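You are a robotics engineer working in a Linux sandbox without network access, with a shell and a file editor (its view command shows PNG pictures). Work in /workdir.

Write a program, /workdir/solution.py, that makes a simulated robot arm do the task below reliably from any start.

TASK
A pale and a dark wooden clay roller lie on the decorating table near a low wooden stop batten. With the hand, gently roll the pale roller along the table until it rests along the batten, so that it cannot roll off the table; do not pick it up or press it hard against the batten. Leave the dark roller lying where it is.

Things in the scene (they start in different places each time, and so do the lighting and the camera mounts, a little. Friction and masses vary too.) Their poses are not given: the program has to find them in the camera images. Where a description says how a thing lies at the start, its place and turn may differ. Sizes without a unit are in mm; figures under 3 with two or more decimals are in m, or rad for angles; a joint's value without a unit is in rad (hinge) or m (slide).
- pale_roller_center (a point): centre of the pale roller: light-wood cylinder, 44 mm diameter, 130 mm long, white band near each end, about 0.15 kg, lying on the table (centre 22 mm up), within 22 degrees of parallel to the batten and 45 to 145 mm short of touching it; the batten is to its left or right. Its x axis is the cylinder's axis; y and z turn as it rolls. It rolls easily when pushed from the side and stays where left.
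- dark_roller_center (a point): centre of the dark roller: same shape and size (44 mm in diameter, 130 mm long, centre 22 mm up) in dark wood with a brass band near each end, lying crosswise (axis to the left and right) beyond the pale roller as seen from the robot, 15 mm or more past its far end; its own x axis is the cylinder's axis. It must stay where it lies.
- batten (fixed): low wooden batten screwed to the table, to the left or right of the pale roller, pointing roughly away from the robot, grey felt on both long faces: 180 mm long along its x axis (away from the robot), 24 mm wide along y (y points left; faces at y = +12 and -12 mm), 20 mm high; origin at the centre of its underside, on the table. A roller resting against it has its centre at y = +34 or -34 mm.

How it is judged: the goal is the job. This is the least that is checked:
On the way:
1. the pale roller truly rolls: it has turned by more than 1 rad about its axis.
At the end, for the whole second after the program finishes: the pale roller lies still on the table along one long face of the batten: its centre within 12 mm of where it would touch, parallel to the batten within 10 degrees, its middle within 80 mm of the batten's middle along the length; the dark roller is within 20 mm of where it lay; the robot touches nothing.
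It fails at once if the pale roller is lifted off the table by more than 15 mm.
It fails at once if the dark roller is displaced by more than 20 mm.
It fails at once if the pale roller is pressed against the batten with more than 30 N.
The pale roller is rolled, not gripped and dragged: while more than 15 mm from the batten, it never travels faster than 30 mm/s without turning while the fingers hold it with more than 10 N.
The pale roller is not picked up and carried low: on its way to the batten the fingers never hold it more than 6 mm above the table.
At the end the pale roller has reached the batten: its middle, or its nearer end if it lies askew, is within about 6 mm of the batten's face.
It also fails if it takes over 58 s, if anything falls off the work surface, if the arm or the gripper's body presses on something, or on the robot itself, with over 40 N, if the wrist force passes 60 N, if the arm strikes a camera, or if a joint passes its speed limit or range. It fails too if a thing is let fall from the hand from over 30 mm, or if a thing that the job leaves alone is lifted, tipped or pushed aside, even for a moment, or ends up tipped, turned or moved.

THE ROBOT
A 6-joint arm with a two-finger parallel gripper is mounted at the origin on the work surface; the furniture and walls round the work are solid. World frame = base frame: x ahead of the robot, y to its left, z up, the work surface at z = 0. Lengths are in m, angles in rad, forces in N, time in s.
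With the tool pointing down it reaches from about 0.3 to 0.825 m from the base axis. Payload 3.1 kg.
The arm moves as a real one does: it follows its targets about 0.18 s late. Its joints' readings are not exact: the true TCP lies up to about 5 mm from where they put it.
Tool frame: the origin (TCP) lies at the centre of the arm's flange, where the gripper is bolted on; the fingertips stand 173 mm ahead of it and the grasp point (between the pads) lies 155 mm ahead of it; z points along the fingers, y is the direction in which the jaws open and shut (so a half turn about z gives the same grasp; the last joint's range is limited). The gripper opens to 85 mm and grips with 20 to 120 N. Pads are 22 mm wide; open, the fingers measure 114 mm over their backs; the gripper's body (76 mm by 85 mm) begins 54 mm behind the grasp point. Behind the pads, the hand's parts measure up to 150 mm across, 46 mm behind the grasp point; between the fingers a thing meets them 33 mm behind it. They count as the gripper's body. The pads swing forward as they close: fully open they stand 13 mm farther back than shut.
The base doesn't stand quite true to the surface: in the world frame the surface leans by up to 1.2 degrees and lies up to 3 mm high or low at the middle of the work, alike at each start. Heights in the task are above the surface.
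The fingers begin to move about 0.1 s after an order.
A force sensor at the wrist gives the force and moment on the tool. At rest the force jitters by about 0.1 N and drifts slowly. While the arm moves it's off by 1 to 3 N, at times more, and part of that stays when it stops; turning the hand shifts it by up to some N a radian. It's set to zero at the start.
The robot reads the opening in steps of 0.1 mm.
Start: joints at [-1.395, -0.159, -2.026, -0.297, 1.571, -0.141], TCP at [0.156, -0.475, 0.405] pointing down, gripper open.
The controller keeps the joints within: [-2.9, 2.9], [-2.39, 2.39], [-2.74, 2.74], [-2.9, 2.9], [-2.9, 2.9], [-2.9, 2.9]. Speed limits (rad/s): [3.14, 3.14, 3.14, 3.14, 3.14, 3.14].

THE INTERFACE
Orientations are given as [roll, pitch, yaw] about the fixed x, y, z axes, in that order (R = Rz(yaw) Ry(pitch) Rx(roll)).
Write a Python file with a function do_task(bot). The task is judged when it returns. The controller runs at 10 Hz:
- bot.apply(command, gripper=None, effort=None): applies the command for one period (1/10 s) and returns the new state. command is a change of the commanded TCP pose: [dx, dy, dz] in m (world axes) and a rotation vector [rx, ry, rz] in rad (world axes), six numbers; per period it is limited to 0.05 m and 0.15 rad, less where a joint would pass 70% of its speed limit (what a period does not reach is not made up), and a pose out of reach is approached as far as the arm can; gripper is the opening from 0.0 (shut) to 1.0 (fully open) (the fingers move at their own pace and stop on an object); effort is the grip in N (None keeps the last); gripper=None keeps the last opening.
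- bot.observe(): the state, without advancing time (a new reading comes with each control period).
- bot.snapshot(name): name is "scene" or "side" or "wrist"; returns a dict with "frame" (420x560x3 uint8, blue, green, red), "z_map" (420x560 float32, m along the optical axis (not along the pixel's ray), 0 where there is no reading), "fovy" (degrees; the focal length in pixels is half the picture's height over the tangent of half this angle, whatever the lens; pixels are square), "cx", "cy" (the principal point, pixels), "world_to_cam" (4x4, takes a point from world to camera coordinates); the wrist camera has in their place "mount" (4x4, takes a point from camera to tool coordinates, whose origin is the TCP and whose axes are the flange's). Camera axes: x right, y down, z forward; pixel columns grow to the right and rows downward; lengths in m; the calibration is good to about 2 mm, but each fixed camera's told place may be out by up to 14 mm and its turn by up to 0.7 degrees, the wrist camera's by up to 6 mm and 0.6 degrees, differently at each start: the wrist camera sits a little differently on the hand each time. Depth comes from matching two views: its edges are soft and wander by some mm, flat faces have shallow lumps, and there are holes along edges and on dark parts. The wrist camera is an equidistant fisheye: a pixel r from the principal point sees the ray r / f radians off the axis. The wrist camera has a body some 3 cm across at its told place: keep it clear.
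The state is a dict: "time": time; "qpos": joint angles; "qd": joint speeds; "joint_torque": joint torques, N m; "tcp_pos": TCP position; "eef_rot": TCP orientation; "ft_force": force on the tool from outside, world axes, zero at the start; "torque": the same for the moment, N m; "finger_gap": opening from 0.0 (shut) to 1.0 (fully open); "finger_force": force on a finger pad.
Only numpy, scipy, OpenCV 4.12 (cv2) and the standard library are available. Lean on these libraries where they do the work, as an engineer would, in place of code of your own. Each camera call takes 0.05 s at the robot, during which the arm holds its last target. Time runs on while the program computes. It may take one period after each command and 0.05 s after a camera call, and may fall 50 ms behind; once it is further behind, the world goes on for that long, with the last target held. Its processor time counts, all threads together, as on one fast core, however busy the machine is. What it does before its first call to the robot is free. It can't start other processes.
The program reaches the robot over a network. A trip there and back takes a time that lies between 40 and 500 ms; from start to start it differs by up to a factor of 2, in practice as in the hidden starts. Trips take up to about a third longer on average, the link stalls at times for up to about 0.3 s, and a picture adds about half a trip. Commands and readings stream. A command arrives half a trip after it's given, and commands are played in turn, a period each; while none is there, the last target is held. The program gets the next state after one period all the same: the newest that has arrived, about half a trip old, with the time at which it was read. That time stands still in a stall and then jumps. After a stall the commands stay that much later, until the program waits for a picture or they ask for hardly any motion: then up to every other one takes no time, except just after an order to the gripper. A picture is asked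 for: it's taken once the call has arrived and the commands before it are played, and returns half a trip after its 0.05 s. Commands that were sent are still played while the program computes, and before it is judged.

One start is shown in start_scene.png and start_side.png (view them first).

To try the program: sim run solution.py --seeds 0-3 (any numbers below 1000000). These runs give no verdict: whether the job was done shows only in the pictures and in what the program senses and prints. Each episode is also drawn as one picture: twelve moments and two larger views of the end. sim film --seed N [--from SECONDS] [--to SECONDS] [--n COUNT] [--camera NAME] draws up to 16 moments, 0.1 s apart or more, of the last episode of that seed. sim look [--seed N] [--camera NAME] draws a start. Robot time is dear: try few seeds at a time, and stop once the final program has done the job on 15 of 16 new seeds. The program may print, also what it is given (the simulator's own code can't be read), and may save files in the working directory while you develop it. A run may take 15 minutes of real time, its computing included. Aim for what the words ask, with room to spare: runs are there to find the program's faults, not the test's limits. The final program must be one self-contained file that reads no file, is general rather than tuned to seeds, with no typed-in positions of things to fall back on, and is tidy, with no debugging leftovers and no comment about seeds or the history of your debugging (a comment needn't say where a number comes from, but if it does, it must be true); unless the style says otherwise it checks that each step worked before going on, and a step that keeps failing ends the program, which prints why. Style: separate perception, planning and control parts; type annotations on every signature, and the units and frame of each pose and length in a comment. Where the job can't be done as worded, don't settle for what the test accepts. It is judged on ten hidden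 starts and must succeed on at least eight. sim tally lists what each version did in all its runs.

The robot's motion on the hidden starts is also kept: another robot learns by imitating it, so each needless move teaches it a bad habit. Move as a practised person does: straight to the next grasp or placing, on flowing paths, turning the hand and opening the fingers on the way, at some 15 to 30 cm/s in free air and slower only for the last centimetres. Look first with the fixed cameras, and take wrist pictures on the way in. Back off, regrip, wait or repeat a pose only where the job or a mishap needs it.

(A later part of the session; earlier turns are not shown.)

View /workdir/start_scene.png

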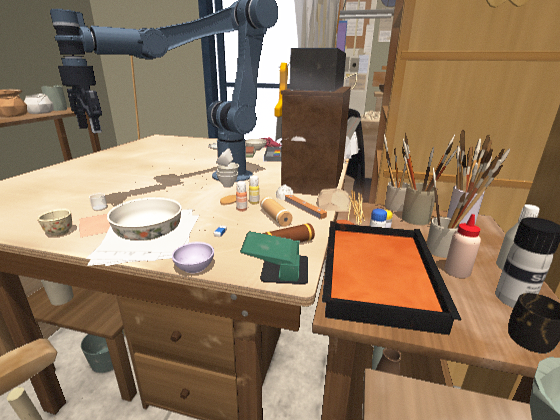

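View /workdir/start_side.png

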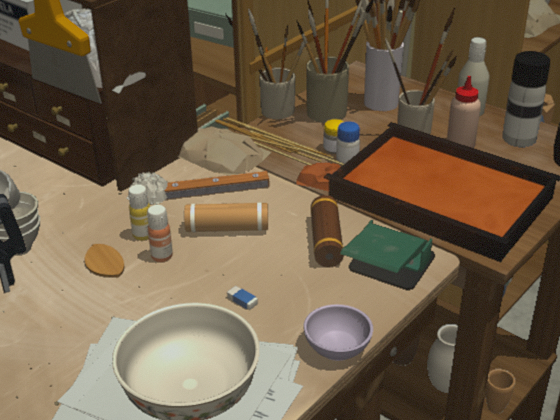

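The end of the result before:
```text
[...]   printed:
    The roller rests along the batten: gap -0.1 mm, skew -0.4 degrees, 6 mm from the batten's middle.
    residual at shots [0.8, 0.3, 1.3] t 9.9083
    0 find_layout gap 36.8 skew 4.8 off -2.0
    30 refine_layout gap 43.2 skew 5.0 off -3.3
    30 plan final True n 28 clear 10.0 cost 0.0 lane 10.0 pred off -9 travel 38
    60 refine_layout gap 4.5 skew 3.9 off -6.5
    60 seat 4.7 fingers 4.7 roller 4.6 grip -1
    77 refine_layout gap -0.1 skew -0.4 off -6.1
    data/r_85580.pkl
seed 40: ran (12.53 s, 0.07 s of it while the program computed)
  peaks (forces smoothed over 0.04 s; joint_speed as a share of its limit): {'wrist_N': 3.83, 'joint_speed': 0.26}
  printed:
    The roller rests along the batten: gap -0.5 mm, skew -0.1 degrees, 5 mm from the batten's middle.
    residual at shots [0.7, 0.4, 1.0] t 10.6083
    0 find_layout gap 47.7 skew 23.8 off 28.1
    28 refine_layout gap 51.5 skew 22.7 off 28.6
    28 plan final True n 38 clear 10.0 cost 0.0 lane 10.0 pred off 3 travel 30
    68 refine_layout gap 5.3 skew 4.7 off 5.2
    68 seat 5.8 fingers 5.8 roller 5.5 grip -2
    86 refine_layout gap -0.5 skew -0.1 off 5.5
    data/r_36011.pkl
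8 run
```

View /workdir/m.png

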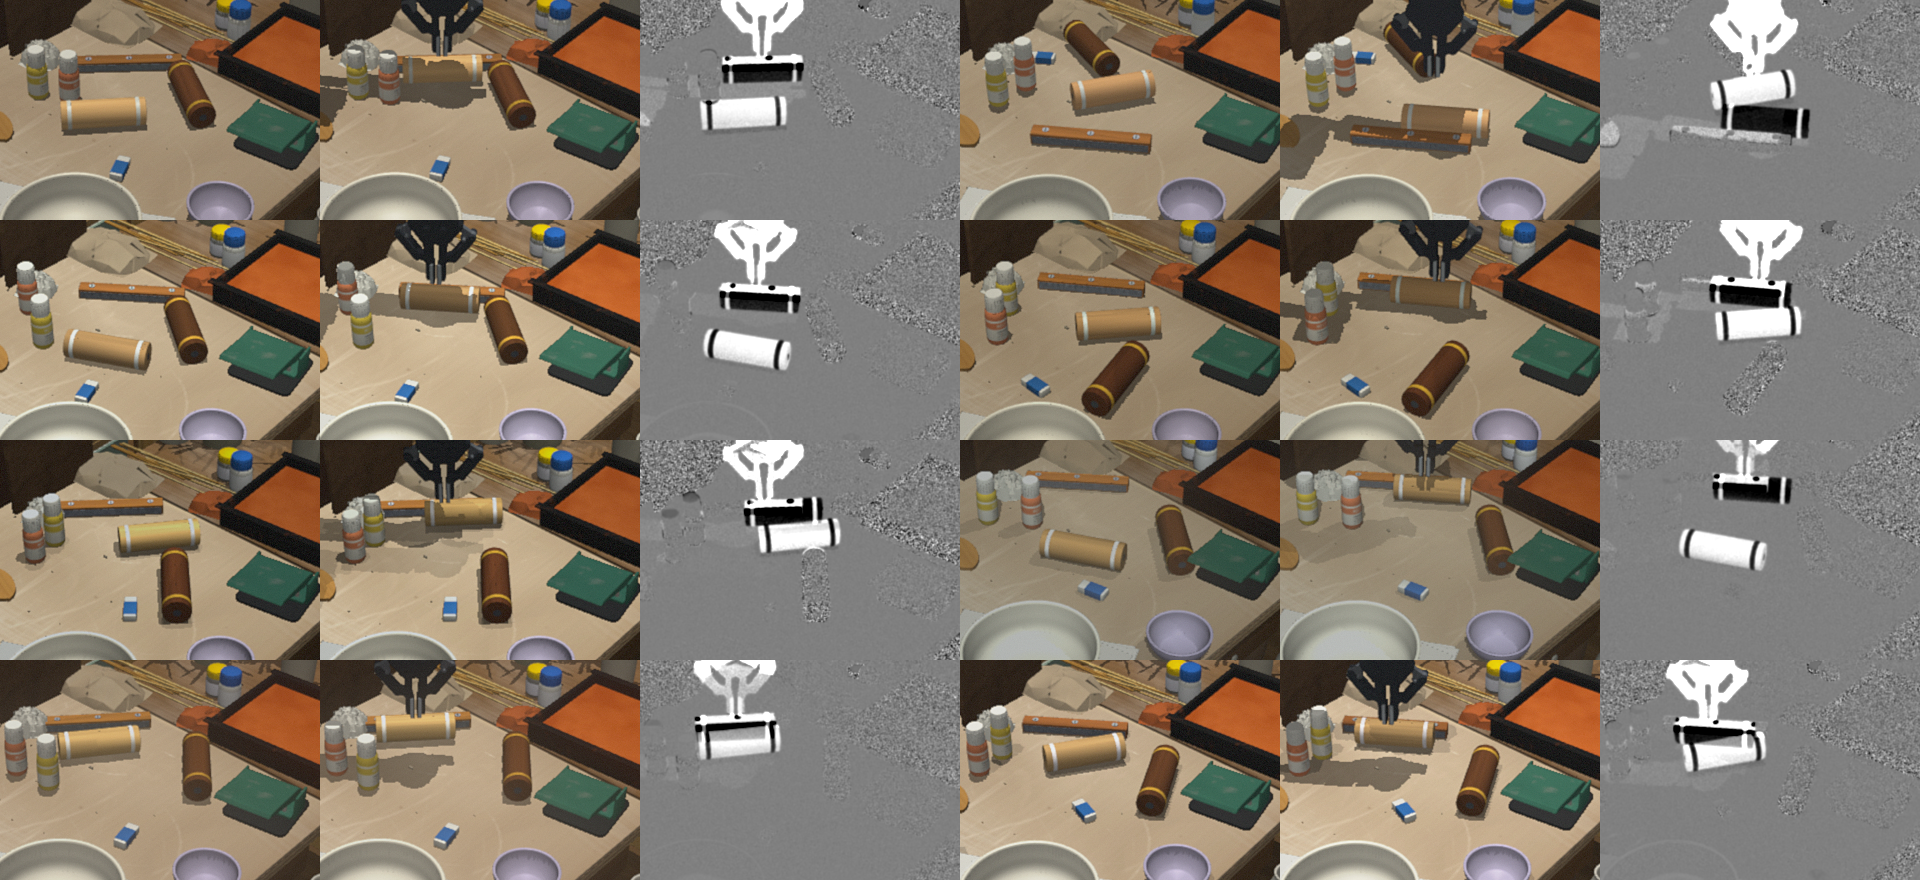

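```bash
cd /workdir; cat solution.py wrap.txt > dev2.py; cat >> dev2.py <<'E'
_bl=better_lanes;_n=[0]
def better_lanes(l,c):
    _n[0]+=1
    return [x for x in _bl(l,c) if x[1]>0 or _n[0]>1]
E
sim run dev2.py --seeds 28 | grep -v drawn
cat solution.py wrap.txt > dev3.py; cat >> dev3.py <<'E'
_fo=Robot.follow;_k=[0]
def _f(self,path,guarded=True):
    if guarded and _k[0]==0:
        _k[0]=1;_fo(self,path[:-12]);raise StepFailed('injected')
    _fo(self,path,guarded)
Robot.follow=_f
E
sim run dev3.py --seeds 2 | grep -v drawn; awk 'length>110' solution.py; sed -n '/- planning$/,$p' solution.py
```

```text
seed 28: ran (23.27 s, 0.23 s of it while the program computed)
  peaks (forces smoothed over 0.04 s; joint_speed as a share of its limit): {'wrist_N': 5.76, 'joint_speed': 0.3}
  printed:
    A step failed: the roller is not resting along the batten: gap 0.3 mm, skew -0.3 degrees, 78 mm from the batten's middle.
    The roller rests along the batten: gap 0.3 mm, skew -0.3 degrees, 56 mm from the batten's middle.
    residual at shots [0.7, 0.3, 1.7, 0.2, 0.8, 0.3, 1.5] t 21.3417
    0 find_layout gap 70.4 skew 8.6 off -88.3
    28 refine_layout gap 67.6 skew 8.5 off -87.8
    28 plan final True n 34 clear 10.0 cost 0.0 lane 10.0 pred off -75 travel 66
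    64 refine_layout gap 1.3 skew 5.1 off -76.8
    64 seat 3.9 fingers 3.9 roller 3.3 grip 22
    81 refine_layout gap 0.3 skew -0.3 off -78.2
    93 refine_layout gap -0.2 skew -0.5 off -78.1
    93 plan final False n 43 clear 10.0 cost 0.0 lane 10.0 pred off -54 travel 0
    138 plan final True n 13 clear 10.0 cost 0.0 lane 10.0 pred off -54 travel 2
    153 refine_layout gap 0.5 skew -0.1 off -55.7
    153 seat 2.5 fingers 2.7 roller 0.5 grip 1
    169 refine_layout gap 0.3 skew -0.3 off -55.6
    data/r_27132.pkl
1 run
seed 2: ran (19.89 s, 0.08 s of it while the program computed)
  peaks (forces smoothed over 0.04 s; joint_speed as a share of its limit): {'wrist_N': 8.17, 'joint_speed': 0.29}
  printed:
    A step failed: injected.
    The roller rests along the batten: gap 0.2 mm, skew -0.2 degrees, 9 mm from the batten's middle.
    residual at shots [0.6, 1.6, 0.2, 1.7] t 17.625
    0 find_layout gap 132.4 skew 9.2 off -9.2
    29 refine_layout gap 128.9 skew 9.1 off -8.1
    29 plan final True n 47 clear 10.0 cost 0.0 lane 10.0 pred off 15 travel 120
    91 refine_layout gap 18.3 skew 9.2 off 9.9
    91 plan final True n 30 clear 10.0 cost 0.0 lane 10.0 pred off 16 travel 8
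    123 refine_layout gap 5.0 skew 4.6 off 12.2
    123 seat 5.7 fingers 5.7 roller 5.3 grip 3
    141 refine_layout gap 0.2 skew -0.2 off 8.8
    data/r_2027.pkl
1 run
# --------------------------------------------------------------------------------- planning

# Speeds, in m/s and rad/s.
TRANSIT_SPEED, AIR_SPEED, LANDING_SPEED = 0.27, 0.18, 0.10
ROLL_SPEED, TOUCH_SPEED, SEAT_SPEED = 0.07, 0.025, 0.012
TURN_RATE = 1.35
# Lengths, in m.
PUSH_HEIGHT = 0.012  # fingertips above the table: the pads reach below the roller's axis
NUDGE_HEIGHT = 0.022  # the same for a nudge: the knuckles stay above the roller
MIN_REACH = 0.30  # fingertips from the base axis
HOP_HEIGHTS = (0.075, 0.11)  # fingertips passing over a roller, and over taller clutter
STAND_OFF = 0.011  # the fingers come down this far from the roller
STOP_SHORT = 0.004  # the roll stops this far from the batten; the rest is measured from close by
MIN_ROLL = 0.027  # travel that turns the roller by well over 1 rad
MIN_LEVER = 0.035  # from the push to either end of the stretch where roller and batten meet
WANTED_CLEARANCE = 0.010
WANTED_OFFSET, MAX_OFFSET = 0.055, 0.078  # of the roller's middle along the batten, at rest
# Plans are ranked by cost, counted like missing clearance (m); these price the extra strokes.
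NUDGE_COST, ADVANCE_COST = 0.005, 0.002

Leg = tuple[Array, float]  # a hand pose, and the speed (m/s) at which to go there


@dataclass(frozen=True)
class Stroke:
    """A hand motion, and how good it is."""

    path: Array  # a hand pose per control period
    result: Layout  # expected afterwards
    clearance: float  # m, least distance from the clutter of the hand or the roller
    cost: float


def smooth_path(start: Array, legs: list[Leg], blend: int = 4) -> Array:
    """One pose per period along the legs, eased and with corners rounded over `blend` periods."""
    poses = np.array([start] + [pose for pose, _ in legs])
    steps = np.diff(poses, axis=0)
    durations = np.maximum(np.linalg.norm(steps[:, :3], axis=1) / [speed for _, speed in legs],
                           abs(steps[:, 3]) / TURN_RATE)
    times = np.r_[0.0, np.cumsum(durations + 1e-6)]
    ticks = np.arange(2 - blend, np.ceil(times[-1] / PERIOD) + blend) * PERIOD
    window = np.hanning(blend + 2)[1:-1]
    return np.column_stack([np.convolve(np.interp(ticks, times, column), window / window.sum(), "valid")
                            for column in poses.T])


def lean(hand: Array) -> Array:
    """Tilt of the hand at these hand poses, as [x, y] (rad) towards which its wrist leans.

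    Low down and near the base an upright hand would fold the elbow to its limit.
    """
    reach = np.linalg.norm(hand[..., :2], axis=-1, keepdims=True)
    upright_reach = 0.368 - 4.0 * hand[..., 2:3] ** 2  # m
    too_close = 0.008 * np.logaddexp(0.0, (upright_reach - reach) / 0.008)  # m, setting in softly
    return too_close / 0.26 * hand[..., :2] / reach  # a radian of tilt gains 0.26 m


def box_distances(offsets: Array, yaws: Array, half_x: Array | float, half_y: Array | float) -> Array:
    """Distances (m, negative inside) from rectangles (rows) of points at `offsets` (m) from them."""
    dx, dy = offsets[..., 0], offsets[..., 1]
    cosine, sine = np.cos(yaws)[:, None], np.sin(yaws)[:, None]
    return np.maximum(abs(dx * cosine + dy * sine) - half_x, abs(dy * cosine - dx * sine) - half_y)


def points_near(points: Array, poses: Array, margin: float) -> Array:
    """The points within `margin` (m) of the poses' bounding rectangle."""
    low, high = poses[:, :2].min(axis=0) - margin, poses[:, :2].max(axis=0) + margin
    return points[np.all((points[:, :2] > low) & (points[:, :2] < high), axis=1)]


def roller_clearance(waypoints: list[Array], clutter: Array) -> float:
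    """Least distance (m) from the clutter of a roller moving through these flat poses."""
    poses = np.vstack([np.linspace(a, b, 2 + int(np.linalg.norm(b - a) / 0.03))
                       for a, b in zip(waypoints, waypoints[1:])])
    offsets = points_near(clutter, poses, ROLLER_HALF + RADIUS)[:, :2] - poses[:, None, :2]
    return box_distances(offsets, poses[:, 2], ROLLER_HALF, RADIUS).min(initial=WANTED_CLEARANCE)


def hand_clearance(path: Array, clutter: Array) -> float:
    """Least distance (m) from the clutter of the hand along a path of hand poses."""
    points = points_near(clutter, path, 0.11)
    above_tips = points[:, 2] + 0.004 - path[:, 2:3]
    half_x, half_y = (np.interp(above_tips, HAND_OUTLINE[:, 0], size) for size in HAND_OUTLINE.T[1:])
    offsets = points[:, :2] - path[:, None, :2] - above_tips[..., None] * lean(path)[:, None]
    beside = box_distances(offsets, path[:, 3], half_x, half_y)
    return np.maximum(beside, -above_tips).min(initial=WANTED_CLEARANCE)


def shortfall(clearance: float) -> float:
    """Cost of passing clutter at `clearance` (m); it rises steeply once things would touch."""
    return WANTED_CLEARANCE - clearance + 10 * max(0.0, 0.002 - clearance)


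def predict_roll(layout: Layout) -> tuple[float, Layout]:
    """How far (m) the roller rolls until it meets the batten, and the layout once it is flush."""
    roller_axis, batten_axis = axes(layout.roller[2])[0], axes(layout.batten[2])[0]
    contacts = []
    for end in (-ROLLER_HALF, ROLLER_HALF):
        for _ in range(3):  # where the end overhangs the batten, move in to the batten's corner
            front = layout.roller[:2] + end * roller_axis + RADIUS * layout.heading
            travel = layout.depth(front) / np.cos(layout.skew)
            pivot = front + travel * layout.heading
            along = (pivot - layout.batten[:2]) @ batten_axis
            centre = pivot - end * batten_axis - RADIUS * layout.normal
            end -= (along - np.clip(along, -BATTEN_HALF, BATTEN_HALF)) * np.cos(layout.skew)
        contacts.append((max(travel, 0.0), *centre))
    travel, x, y = min(contacts)
    return travel, Layout(np.array([x, y, layout.batten[2]]), layout.batten)


def rate_lane(layout: Layout, clutter: Array) -> tuple[float, float]:
    """Clearance (m) and cost of letting the roller roll from here to the batten."""
    travel, flush = predict_roll(layout)
    touching = moved(layout.roller, travel * layout.heading)
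    clearance = roller_clearance([layout.roller, touching, flush.roller], clutter)
    offset = abs(flush.offset)
    return clearance, (shortfall(clearance) + 0.35 * max(0.0, offset - WANTED_OFFSET)
                       + 10 * max(0.0, offset - MAX_OFFSET))


def behind_roller(layout: Layout, grip: float, back: float) -> Array:
    """Hand pose `back` (m) short of touching the roller, `grip` (m) from its middle."""
    reach = RADIUS + PAD_HALF * np.cos(layout.skew) + TIP_HALF * abs(np.sin(layout.skew))
    xy = layout.roller[:2] + grip * axes(layout.roller[2])[0] - (reach + back) * layout.heading
    return np.r_[xy, PUSH_HEIGHT, layout.push_yaw]


def at_height(hand: Array, height: float) -> Array:
    """The hand pose with its fingertips `height` (m) above the table."""
    return np.r_[hand[:2], height, hand[3]]


def rise_legs(hand: Array, away: Array, hop: float) -> list[Leg]:
    """Ease off the roller along the unit vector `away` and rise to `hop` (m), if below it."""
    if hand[2] > hop - 0.005:
        return []
    free = hand + np.r_[0.005 * away, 0.004, 0.0]
    return [(free, 2 * TOUCH_SPEED), (at_height(free, hop), AIR_SPEED)]


def landing_legs(hand: Array, layout: Layout, landing: Array, hop: float) -> list[Leg]:
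    """From `hand`, over the top at `hop` (m), down to the hand pose `landing`."""
    return rise_legs(hand, -layout.normal, hop) + [
        (at_height(landing, hop), AIR_SPEED), (at_height(landing, HOP_HEIGHTS[0]), AIR_SPEED),
        (landing, LANDING_SPEED)]


def roll_legs(layout: Layout, grip: float, advance: float | None) -> tuple[list[Leg], Layout]:
    """Push the roller `advance` (m), or with None to just short of flush; also the result."""
    start = behind_roller(layout, grip, -0.003)
    if advance is not None:
        result = layout.with_roller_moved(advance * layout.heading)
        return [(start, TOUCH_SPEED), (behind_roller(result, grip, 0.0), ROLL_SPEED)], result
    travel, flush = predict_roll(layout)
    grip = np.clip(grip, max(-ROLLER_HALF, -BATTEN_HALF - flush.offset) + MIN_LEVER,
                   min(ROLLER_HALF, BATTEN_HALF - flush.offset) - MIN_LEVER)
    end = behind_roller(flush, grip, STOP_SHORT)
    if travel < 0.02:
        return [(end, TOUCH_SPEED)], flush
    slow_down = behind_roller(layout.with_roller_moved(travel * layout.heading), grip, 0.01)
    return [(start, TOUCH_SPEED), (slow_down, ROLL_SPEED), (end, TOUCH_SPEED)], flush


def cheapest(strokes: Iterator[Stroke], good_enough: float = 0.0) -> Stroke:
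    """The stroke of least cost, or the first whose cost is within `good_enough`."""
    best = next(strokes)
    while best.cost > good_enough and (stroke := next(strokes, None)):
        best = stroke if stroke.cost < best.cost else best
    return best


def roll_strokes(hand: Array, layout: Layout, clutter: Array,
                 advance: float | None = None) -> Iterator[Stroke]:
    """Ways to land behind the roller and roll it, those nearest its middle first."""
    for grip in (0.0, 0.012, -0.012, 0.025, -0.025, 0.038, -0.038, 0.05, -0.05):
        legs, result = roll_legs(layout, grip, advance)
        for back, hop in product((STAND_OFF, 0.6 * STAND_OFF), HOP_HEIGHTS):
            landing = behind_roller(layout, grip, back)
            path = smooth_path(hand, landing_legs(hand, layout, landing, hop) + legs)
            clearance = hand_clearance(path, clutter)
            cost = shortfall(clearance) + 0.04 * abs(grip) + 0.4 * (STAND_OFF - back)
            yield Stroke(path, result, clearance, cost)


def beside_end(roller: Array, push: Array, half: float, yaw: float) -> Array:
    """Hand pose touching the end from which the flat pose `roller` is moved along `push`.

    `push` is a unit vector, and `half` (m) the fingers' half size in that direction.
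    """
    hand = np.r_[roller[:2] - (ROLLER_HALF + half) * push, NUDGE_HEIGHT, yaw]
    overhang = max(0.0, lean(hand) @ push) * (2 * RADIUS - NUDGE_HEIGHT)
    return hand - np.r_[overhang * push, 0.0, 0.0]


def nudge_strokes(hand: Array, layout: Layout, clutter: Array, shift: float) -> Iterator[Stroke]:
    """Ways to push on an end of the roller so that it moves `shift` (m) along its axis.

    Each ends above the place from which the roller will next be rolled.
    """
    push = np.sign(shift) * axes(layout.roller[2])[0]
    result = layout.with_roller_moved(abs(shift) * push)
    slide_clearance = roller_clearance([layout.roller, result.roller], clutter)
    outline = [(along, across) for along in np.linspace(-BATTEN_HALF, BATTEN_HALF, 19)
               for across in (-BATTEN_HALF_WIDTH, BATTEN_HALF_WIDTH)]
    batten = layout.batten[:2] + np.array(outline) @ axes(layout.batten[2])
    obstacles = np.vstack([clutter, np.c_[batten, np.full(len(batten), BATTEN_HEIGHT)]])
    for turn, half, turn_cost in ((layout.side * np.pi / 2, BACK_HALF, 0.0), (0.0, PAD_HALF, 0.002)):
        yaw = layout.roller[2] + turn
        landing = beside_end(layout.roller, push, half + STAND_OFF, yaw)
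        end = beside_end(result.roller, push, half, yaw)
        reach_to_spare = np.linalg.norm(landing[:2]) - MIN_REACH
        for hop in HOP_HEIGHTS:
            path = smooth_path(hand, [
                *landing_legs(hand, layout, landing, hop), (end, TOUCH_SPEED), (end, TOUCH_SPEED)])
            above_next = at_height(behind_roller(result, 0.0, STAND_OFF), hop)
            away = smooth_path(end, [*rise_legs(end, -push, hop), (above_next, AIR_SPEED)])
            path = np.vstack([path, away])
            clearance = hand_clearance(path, obstacles)
            yield Stroke(path, result, min(clearance, slide_clearance, reach_to_spare),
                         shortfall(clearance) + shortfall(slide_clearance) + turn_cost)


def better_lanes(layout: Layout, clutter: Array) -> list[tuple[float, float, float]]:
    """Sorted (cost, advance, shift): roll `advance` (m), nudge by `shift` (m), then roll home."""
    travel = predict_roll(layout)[0]
    lanes = []
    for advance in np.arange(0.0, max(travel - 0.008, 0.001), 0.02):
        halfway = layout.with_roller_moved(advance * layout.heading)
        clearance = roller_clearance([layout.roller, halfway.roller], clutter)
        if advance > 0 and clearance < 0.004:
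            break
        least_remaining = min(travel - advance - 0.001, max(0.004, MIN_ROLL - advance))
        for shift in np.outer(np.arange(0.012, 0.061, 0.004), [1, -1]).ravel():
            shifted = halfway.with_roller_moved(shift * axes(layout.roller[2])[0])
            remaining = predict_roll(shifted)[0]
            clearance, cost = rate_lane(shifted, clutter)
            if clearance > 0 and remaining > least_remaining:
                effort = NUDGE_COST + 0.02 * abs(shift) + ADVANCE_COST * (advance > 0)
                lanes.append((cost + effort, advance, shift))
    return sorted(lanes)


def plan_stroke(hand: Array, layout: Layout, clutter: Array) -> tuple[Stroke, bool]:
    """The next stroke from hand pose `hand`, and whether it takes the roller to the batten."""
    best = cheapest(roll_strokes(hand, layout, clutter), 0.001)
    lane_clearance, best_cost = rate_lane(layout, clutter)
    feasible = min(lane_clearance, best.clearance) > 0 and abs(best.result.offset) < MAX_OFFSET
    final = True
    for cost, advance, shift in better_lanes(layout, clutter) if best_cost > NUDGE_COST else []:
        if cost >= best_cost:
            break
        strokes = [cheapest(roll_strokes(hand, layout, clutter, advance), 0.001)] if advance > 0 else []
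        start = (strokes[0].path[-1], strokes[0].result) if strokes else (hand, layout)
        strokes.append(cheapest(nudge_strokes(*start, clutter, shift), 0.001))
        cost += strokes[-1].cost
        if cost < best_cost and min(stroke.clearance for stroke in strokes) > 0:
            best, best_cost, feasible, final = strokes[0], cost, True, False
    if not feasible:
        raise Blocked("other things leave no way to roll the pale roller up to the batten")
    return best, final


def overview_pose(layout: Layout) -> Array:
    """Hand pose from which the wrist camera sees from behind the roller to beyond the batten."""
    behind, camera_ahead, camera_up = 0.09, 0.074, 0.142  # m; the camera is from the fingertips
    slope_back, slope_ahead = 0.46, 0.35  # limits of the free view, m across per m down
    span = behind + layout.gap + RADIUS + 2 * BATTEN_HALF_WIDTH + 0.025
    camera_height = max(0.27, span / (slope_back + slope_ahead))
    xy = layout.roller[:2] + (camera_height * slope_back - behind - camera_ahead) * layout.normal
    return np.r_[xy, camera_height - camera_up, layout.push_yaw]


def seating_distance(tips: Array, layout: Layout) -> float:
    """How far (m) the fingertips must go from `tips` ([x, y], m) for the roller to lie flush."""
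    by_fingers = layout.depth(tips) - PAD_HALF - 2 * RADIUS
    grip = (tips - layout.roller[:2]) @ axes(layout.batten[2])[0]
    by_roller = layout.depth(layout.roller[:2] + grip * axes(layout.roller[2])[0]) - RADIUS
    if abs(grip) > ROLLER_HALF - TIP_HALF or abs(by_fingers - by_roller) > 0.012 or by_roller > 0.02:
        raise StepFailed("the roller did not stay ahead of the fingers")
    return max(0.0, np.clip(by_fingers, by_roller, by_roller + 0.002))


# ---------------------------------------------------------------------------------- control

GRIP_EFFORT = 20.0  # N, the least the gripper offers
FORCE_LIMIT = 10.0  # N, change in wrist force that stops a stroke
SETTLE_PERIODS = 2  # the arm follows its target about this many periods late
TRACKING_LIMIT = 0.005  # m, between the commanded and the measured fingertips at rest


def measured_tool(state: dict[str, Any]) -> tuple[Array, Rotation]:
    """TCP position (m) and orientation, as the joints report them."""
    return np.array(state["tcp_pos"]), Rotation.from_euler("xyz", state["eef_rot"])


def measured_tips(state: dict[str, Any]) -> Array:
    """Position of the fingertips (m), as the joints report it."""
    position, orientation = measured_tool(state)
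    return position + orientation.apply([0.0, 0.0, TIP_LENGTH])


class Robot:
    """Moves the hand through hand poses and takes pictures."""

    def __init__(self, bot: Any) -> None:
        self.bot = bot
        self.plane = np.zeros(3)  # the table: z = plane @ [x, y, 1]
        self.mount_shift: Array | None = None  # m, tool frame
        # What has been commanded so far: fingertips [x, y, z, yaw], and the TCP's pose.
        self.tips = START_TCP - [0.0, 0.0, TIP_LENGTH, 0.0]
        self.tool = START_TCP[:3], Rotation.from_euler("xyz", [np.pi, 0.0, START_TCP[3]])

    def _table_z(self, pose: Array) -> float:
        """World z (m) of the table below a hand pose."""
        return self.plane @ np.r_[pose[:2], 1.0]

    @property
    def hand(self) -> Array:
        """The commanded hand pose."""
        return at_height(self.tips, self.tips[2] - self._table_z(self.tips))

    def _command(self, hand: Array) -> dict[str, Any]:
        """Command a hand pose for one period; returns the newest state."""
        self.tips = at_height(hand, hand[2] + self._table_z(hand))
        lean_x, lean_y = lean(hand)
        orientation = (Rotation.from_rotvec([-lean_y, lean_x, 0.0])
                       * Rotation.from_euler("xyz", [np.pi, 0.0, hand[3]]))
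        position = self.tips[:3] - orientation.apply([0.0, 0.0, TIP_LENGTH])
        step = np.r_[position - self.tool[0], (orientation * self.tool[1].inv()).as_rotvec()]
        self.tool = position, orientation
        return self.bot.apply(step, OPENING, GRIP_EFFORT)

    def follow(self, path: Array, guarded: bool = True) -> None:
        """Go through the hand poses and come to rest; if guarded, give way to a rising force."""
        rest_force = np.array(self.bot.observe()["ft_force"])
        for pose in [*path, *[path[-1]] * SETTLE_PERIODS]:
            state = self._command(pose)
            force = state["ft_force"] - rest_force
            if guarded and np.linalg.norm(force) > FORCE_LIMIT:
                relief = measured_tips(state) + 0.003 * force / np.linalg.norm(force) - self.tips[:3]
                for share in (1 / 3, 2 / 3, 1.0):
                    self._command(pose + np.r_[share * relief, 0.0])
                raise StepFailed("the hand met more resistance than rolling takes")

    def side_view(self) -> View:
        """A picture from the fixed side camera."""
        shot = self.bot.snapshot("side")
        return View(shot, np.linalg.inv(shot["world_to_cam"]), fisheye=False)

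    def wrist_view(self) -> View:
        """A wrist picture at rest; the first, in free air, also calibrates the camera's place."""
        shot = self.bot.snapshot("wrist")
        state = self.bot.observe()
        position, orientation = measured_tool(state)
        if np.linalg.norm(measured_tips(state) - self.tips[:3]) > TRACKING_LIMIT:
            self.tips, self.tool = np.r_[measured_tips(state), self.tips[3]], (position, orientation)
            raise StepFailed("the arm did not reach its target")
        if self.mount_shift is None:
            self.mount_shift = mount_correction(shot)
        tool = np.eye(4)
        tool[:3, :3] = orientation.as_matrix()
        tool[:3, 3] = position + orientation.apply(self.mount_shift)
        return View(shot, tool @ shot["mount"], fisheye=True)

    def measured_xy(self) -> Array:
        """Where the joints put the fingertips: [x, y] (m)."""
        return measured_tips(self.bot.observe())[:2]


# ------------------------------------------------------------------------------------- task

ATTEMPTS = 3
MAX_STROKES = 4
LAST_RETRY_TIME = 35.0  # s
SEATED_GAP, SEATED_SKEW = 0.0035, np.radians(4)  # m, rad


class Job:
    """The steps of the job, and the latest knowledge of where roller and batten lie."""

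    def __init__(self, robot: Robot) -> None:
        self.robot = robot
        self.layout: Layout | None = None

    def survey(self) -> Array:
        """Go above the roller and measure the layout from there; returns the clutter."""
        if self.layout is None:
            self.layout = find_layout(self.robot.side_view())
            reach, turn = 0.04, 0.14  # m, rad
        else:  # a failed attempt may have left the roller anywhere in its lane
            reach, turn = 0.04 + abs(self.layout.gap), 0.14 + abs(self.layout.skew)
        hand, goal = self.robot.hand, overview_pose(self.layout)
        legs = rise_legs(hand, np.zeros(2), HOP_HEIGHTS[1]) + [(goal, TRANSIT_SPEED)]
        self.robot.follow(smooth_path(hand, legs, blend=7), guarded=False)
        view = self.robot.wrist_view()
        self.robot.plane = view.plane
        self.layout = refine_layout(view, self.layout, reach, turn)
        return find_clutter(view, self.layout)

    def roll(self, clutter: Array) -> None:
        """Line the roller up if need be, and roll it to just short of the batten."""
        for _ in range(MAX_STROKES):
            stroke, final = plan_stroke(self.robot.hand, self.layout, clutter)
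            self.robot.follow(stroke.path)
            view = self.robot.wrist_view()
            if final:
                self.layout = refine_layout(view, stroke.result)
                return
            batten = self.layout.batten  # it may be out of view from here, and it cannot move
            self.layout = Layout(locate(view, ROLLER, stroke.result.roller, 0.04, 0.21, batten), batten)
        raise StepFailed("the roller could not be lined up with the batten")

    def seat(self) -> None:
        """Close the last millimetres to the batten."""
        hand = self.robot.hand
        distance = seating_distance(self.robot.measured_xy(), self.layout)
        goal = hand + np.r_[distance * self.layout.normal, 0.0, 0.0]
        self.robot.follow(smooth_path(hand, [(goal, SEAT_SPEED)], blend=2))

    def withdraw(self) -> None:
        """Take the hand off the roller and up."""
        hand = self.robot.hand
        legs = rise_legs(hand, -self.layout.normal, HOP_HEIGHTS[0]) if self.layout else []
        if legs:
            self.robot.follow(smooth_path(hand, legs), guarded=False)

    def verify(self) -> None:
        """Check that the roller rests along the batten."""
        self.layout = layout = refine_layout(self.robot.wrist_view(), self.layout)
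        report = (f"gap {layout.gap * 1e3:.1f} mm, skew {np.degrees(layout.skew):.1f} degrees, "
                  f"{abs(layout.offset) * 1e3:.0f} mm from the batten's middle")
        if layout.gap > SEATED_GAP or abs(layout.skew) > SEATED_SKEW or abs(layout.offset) > MAX_OFFSET:
            raise StepFailed(f"the roller is not resting along the batten: {report}")
        print(f"The roller rests along the batten: {report}.")


def do_task(bot: Any) -> None:
    """Roll the pale roller to the batten, or print why that was not possible."""
    job = Job(Robot(bot))
    for _ in range(ATTEMPTS):
        try:
            job.roll(job.survey())
            job.seat()
            job.withdraw()
            job.verify()
            return
        except Blocked as reason:
            job.withdraw()
            print(f"Stopped: {reason}.")
            return
        except StepFailed as reason:
            job.withdraw()
            print(f"A step failed: {reason}.")
            if bot.observe()["time"] > LAST_RETRY_TIME:
                break
    print("Stopped: the steps kept failing.")
```

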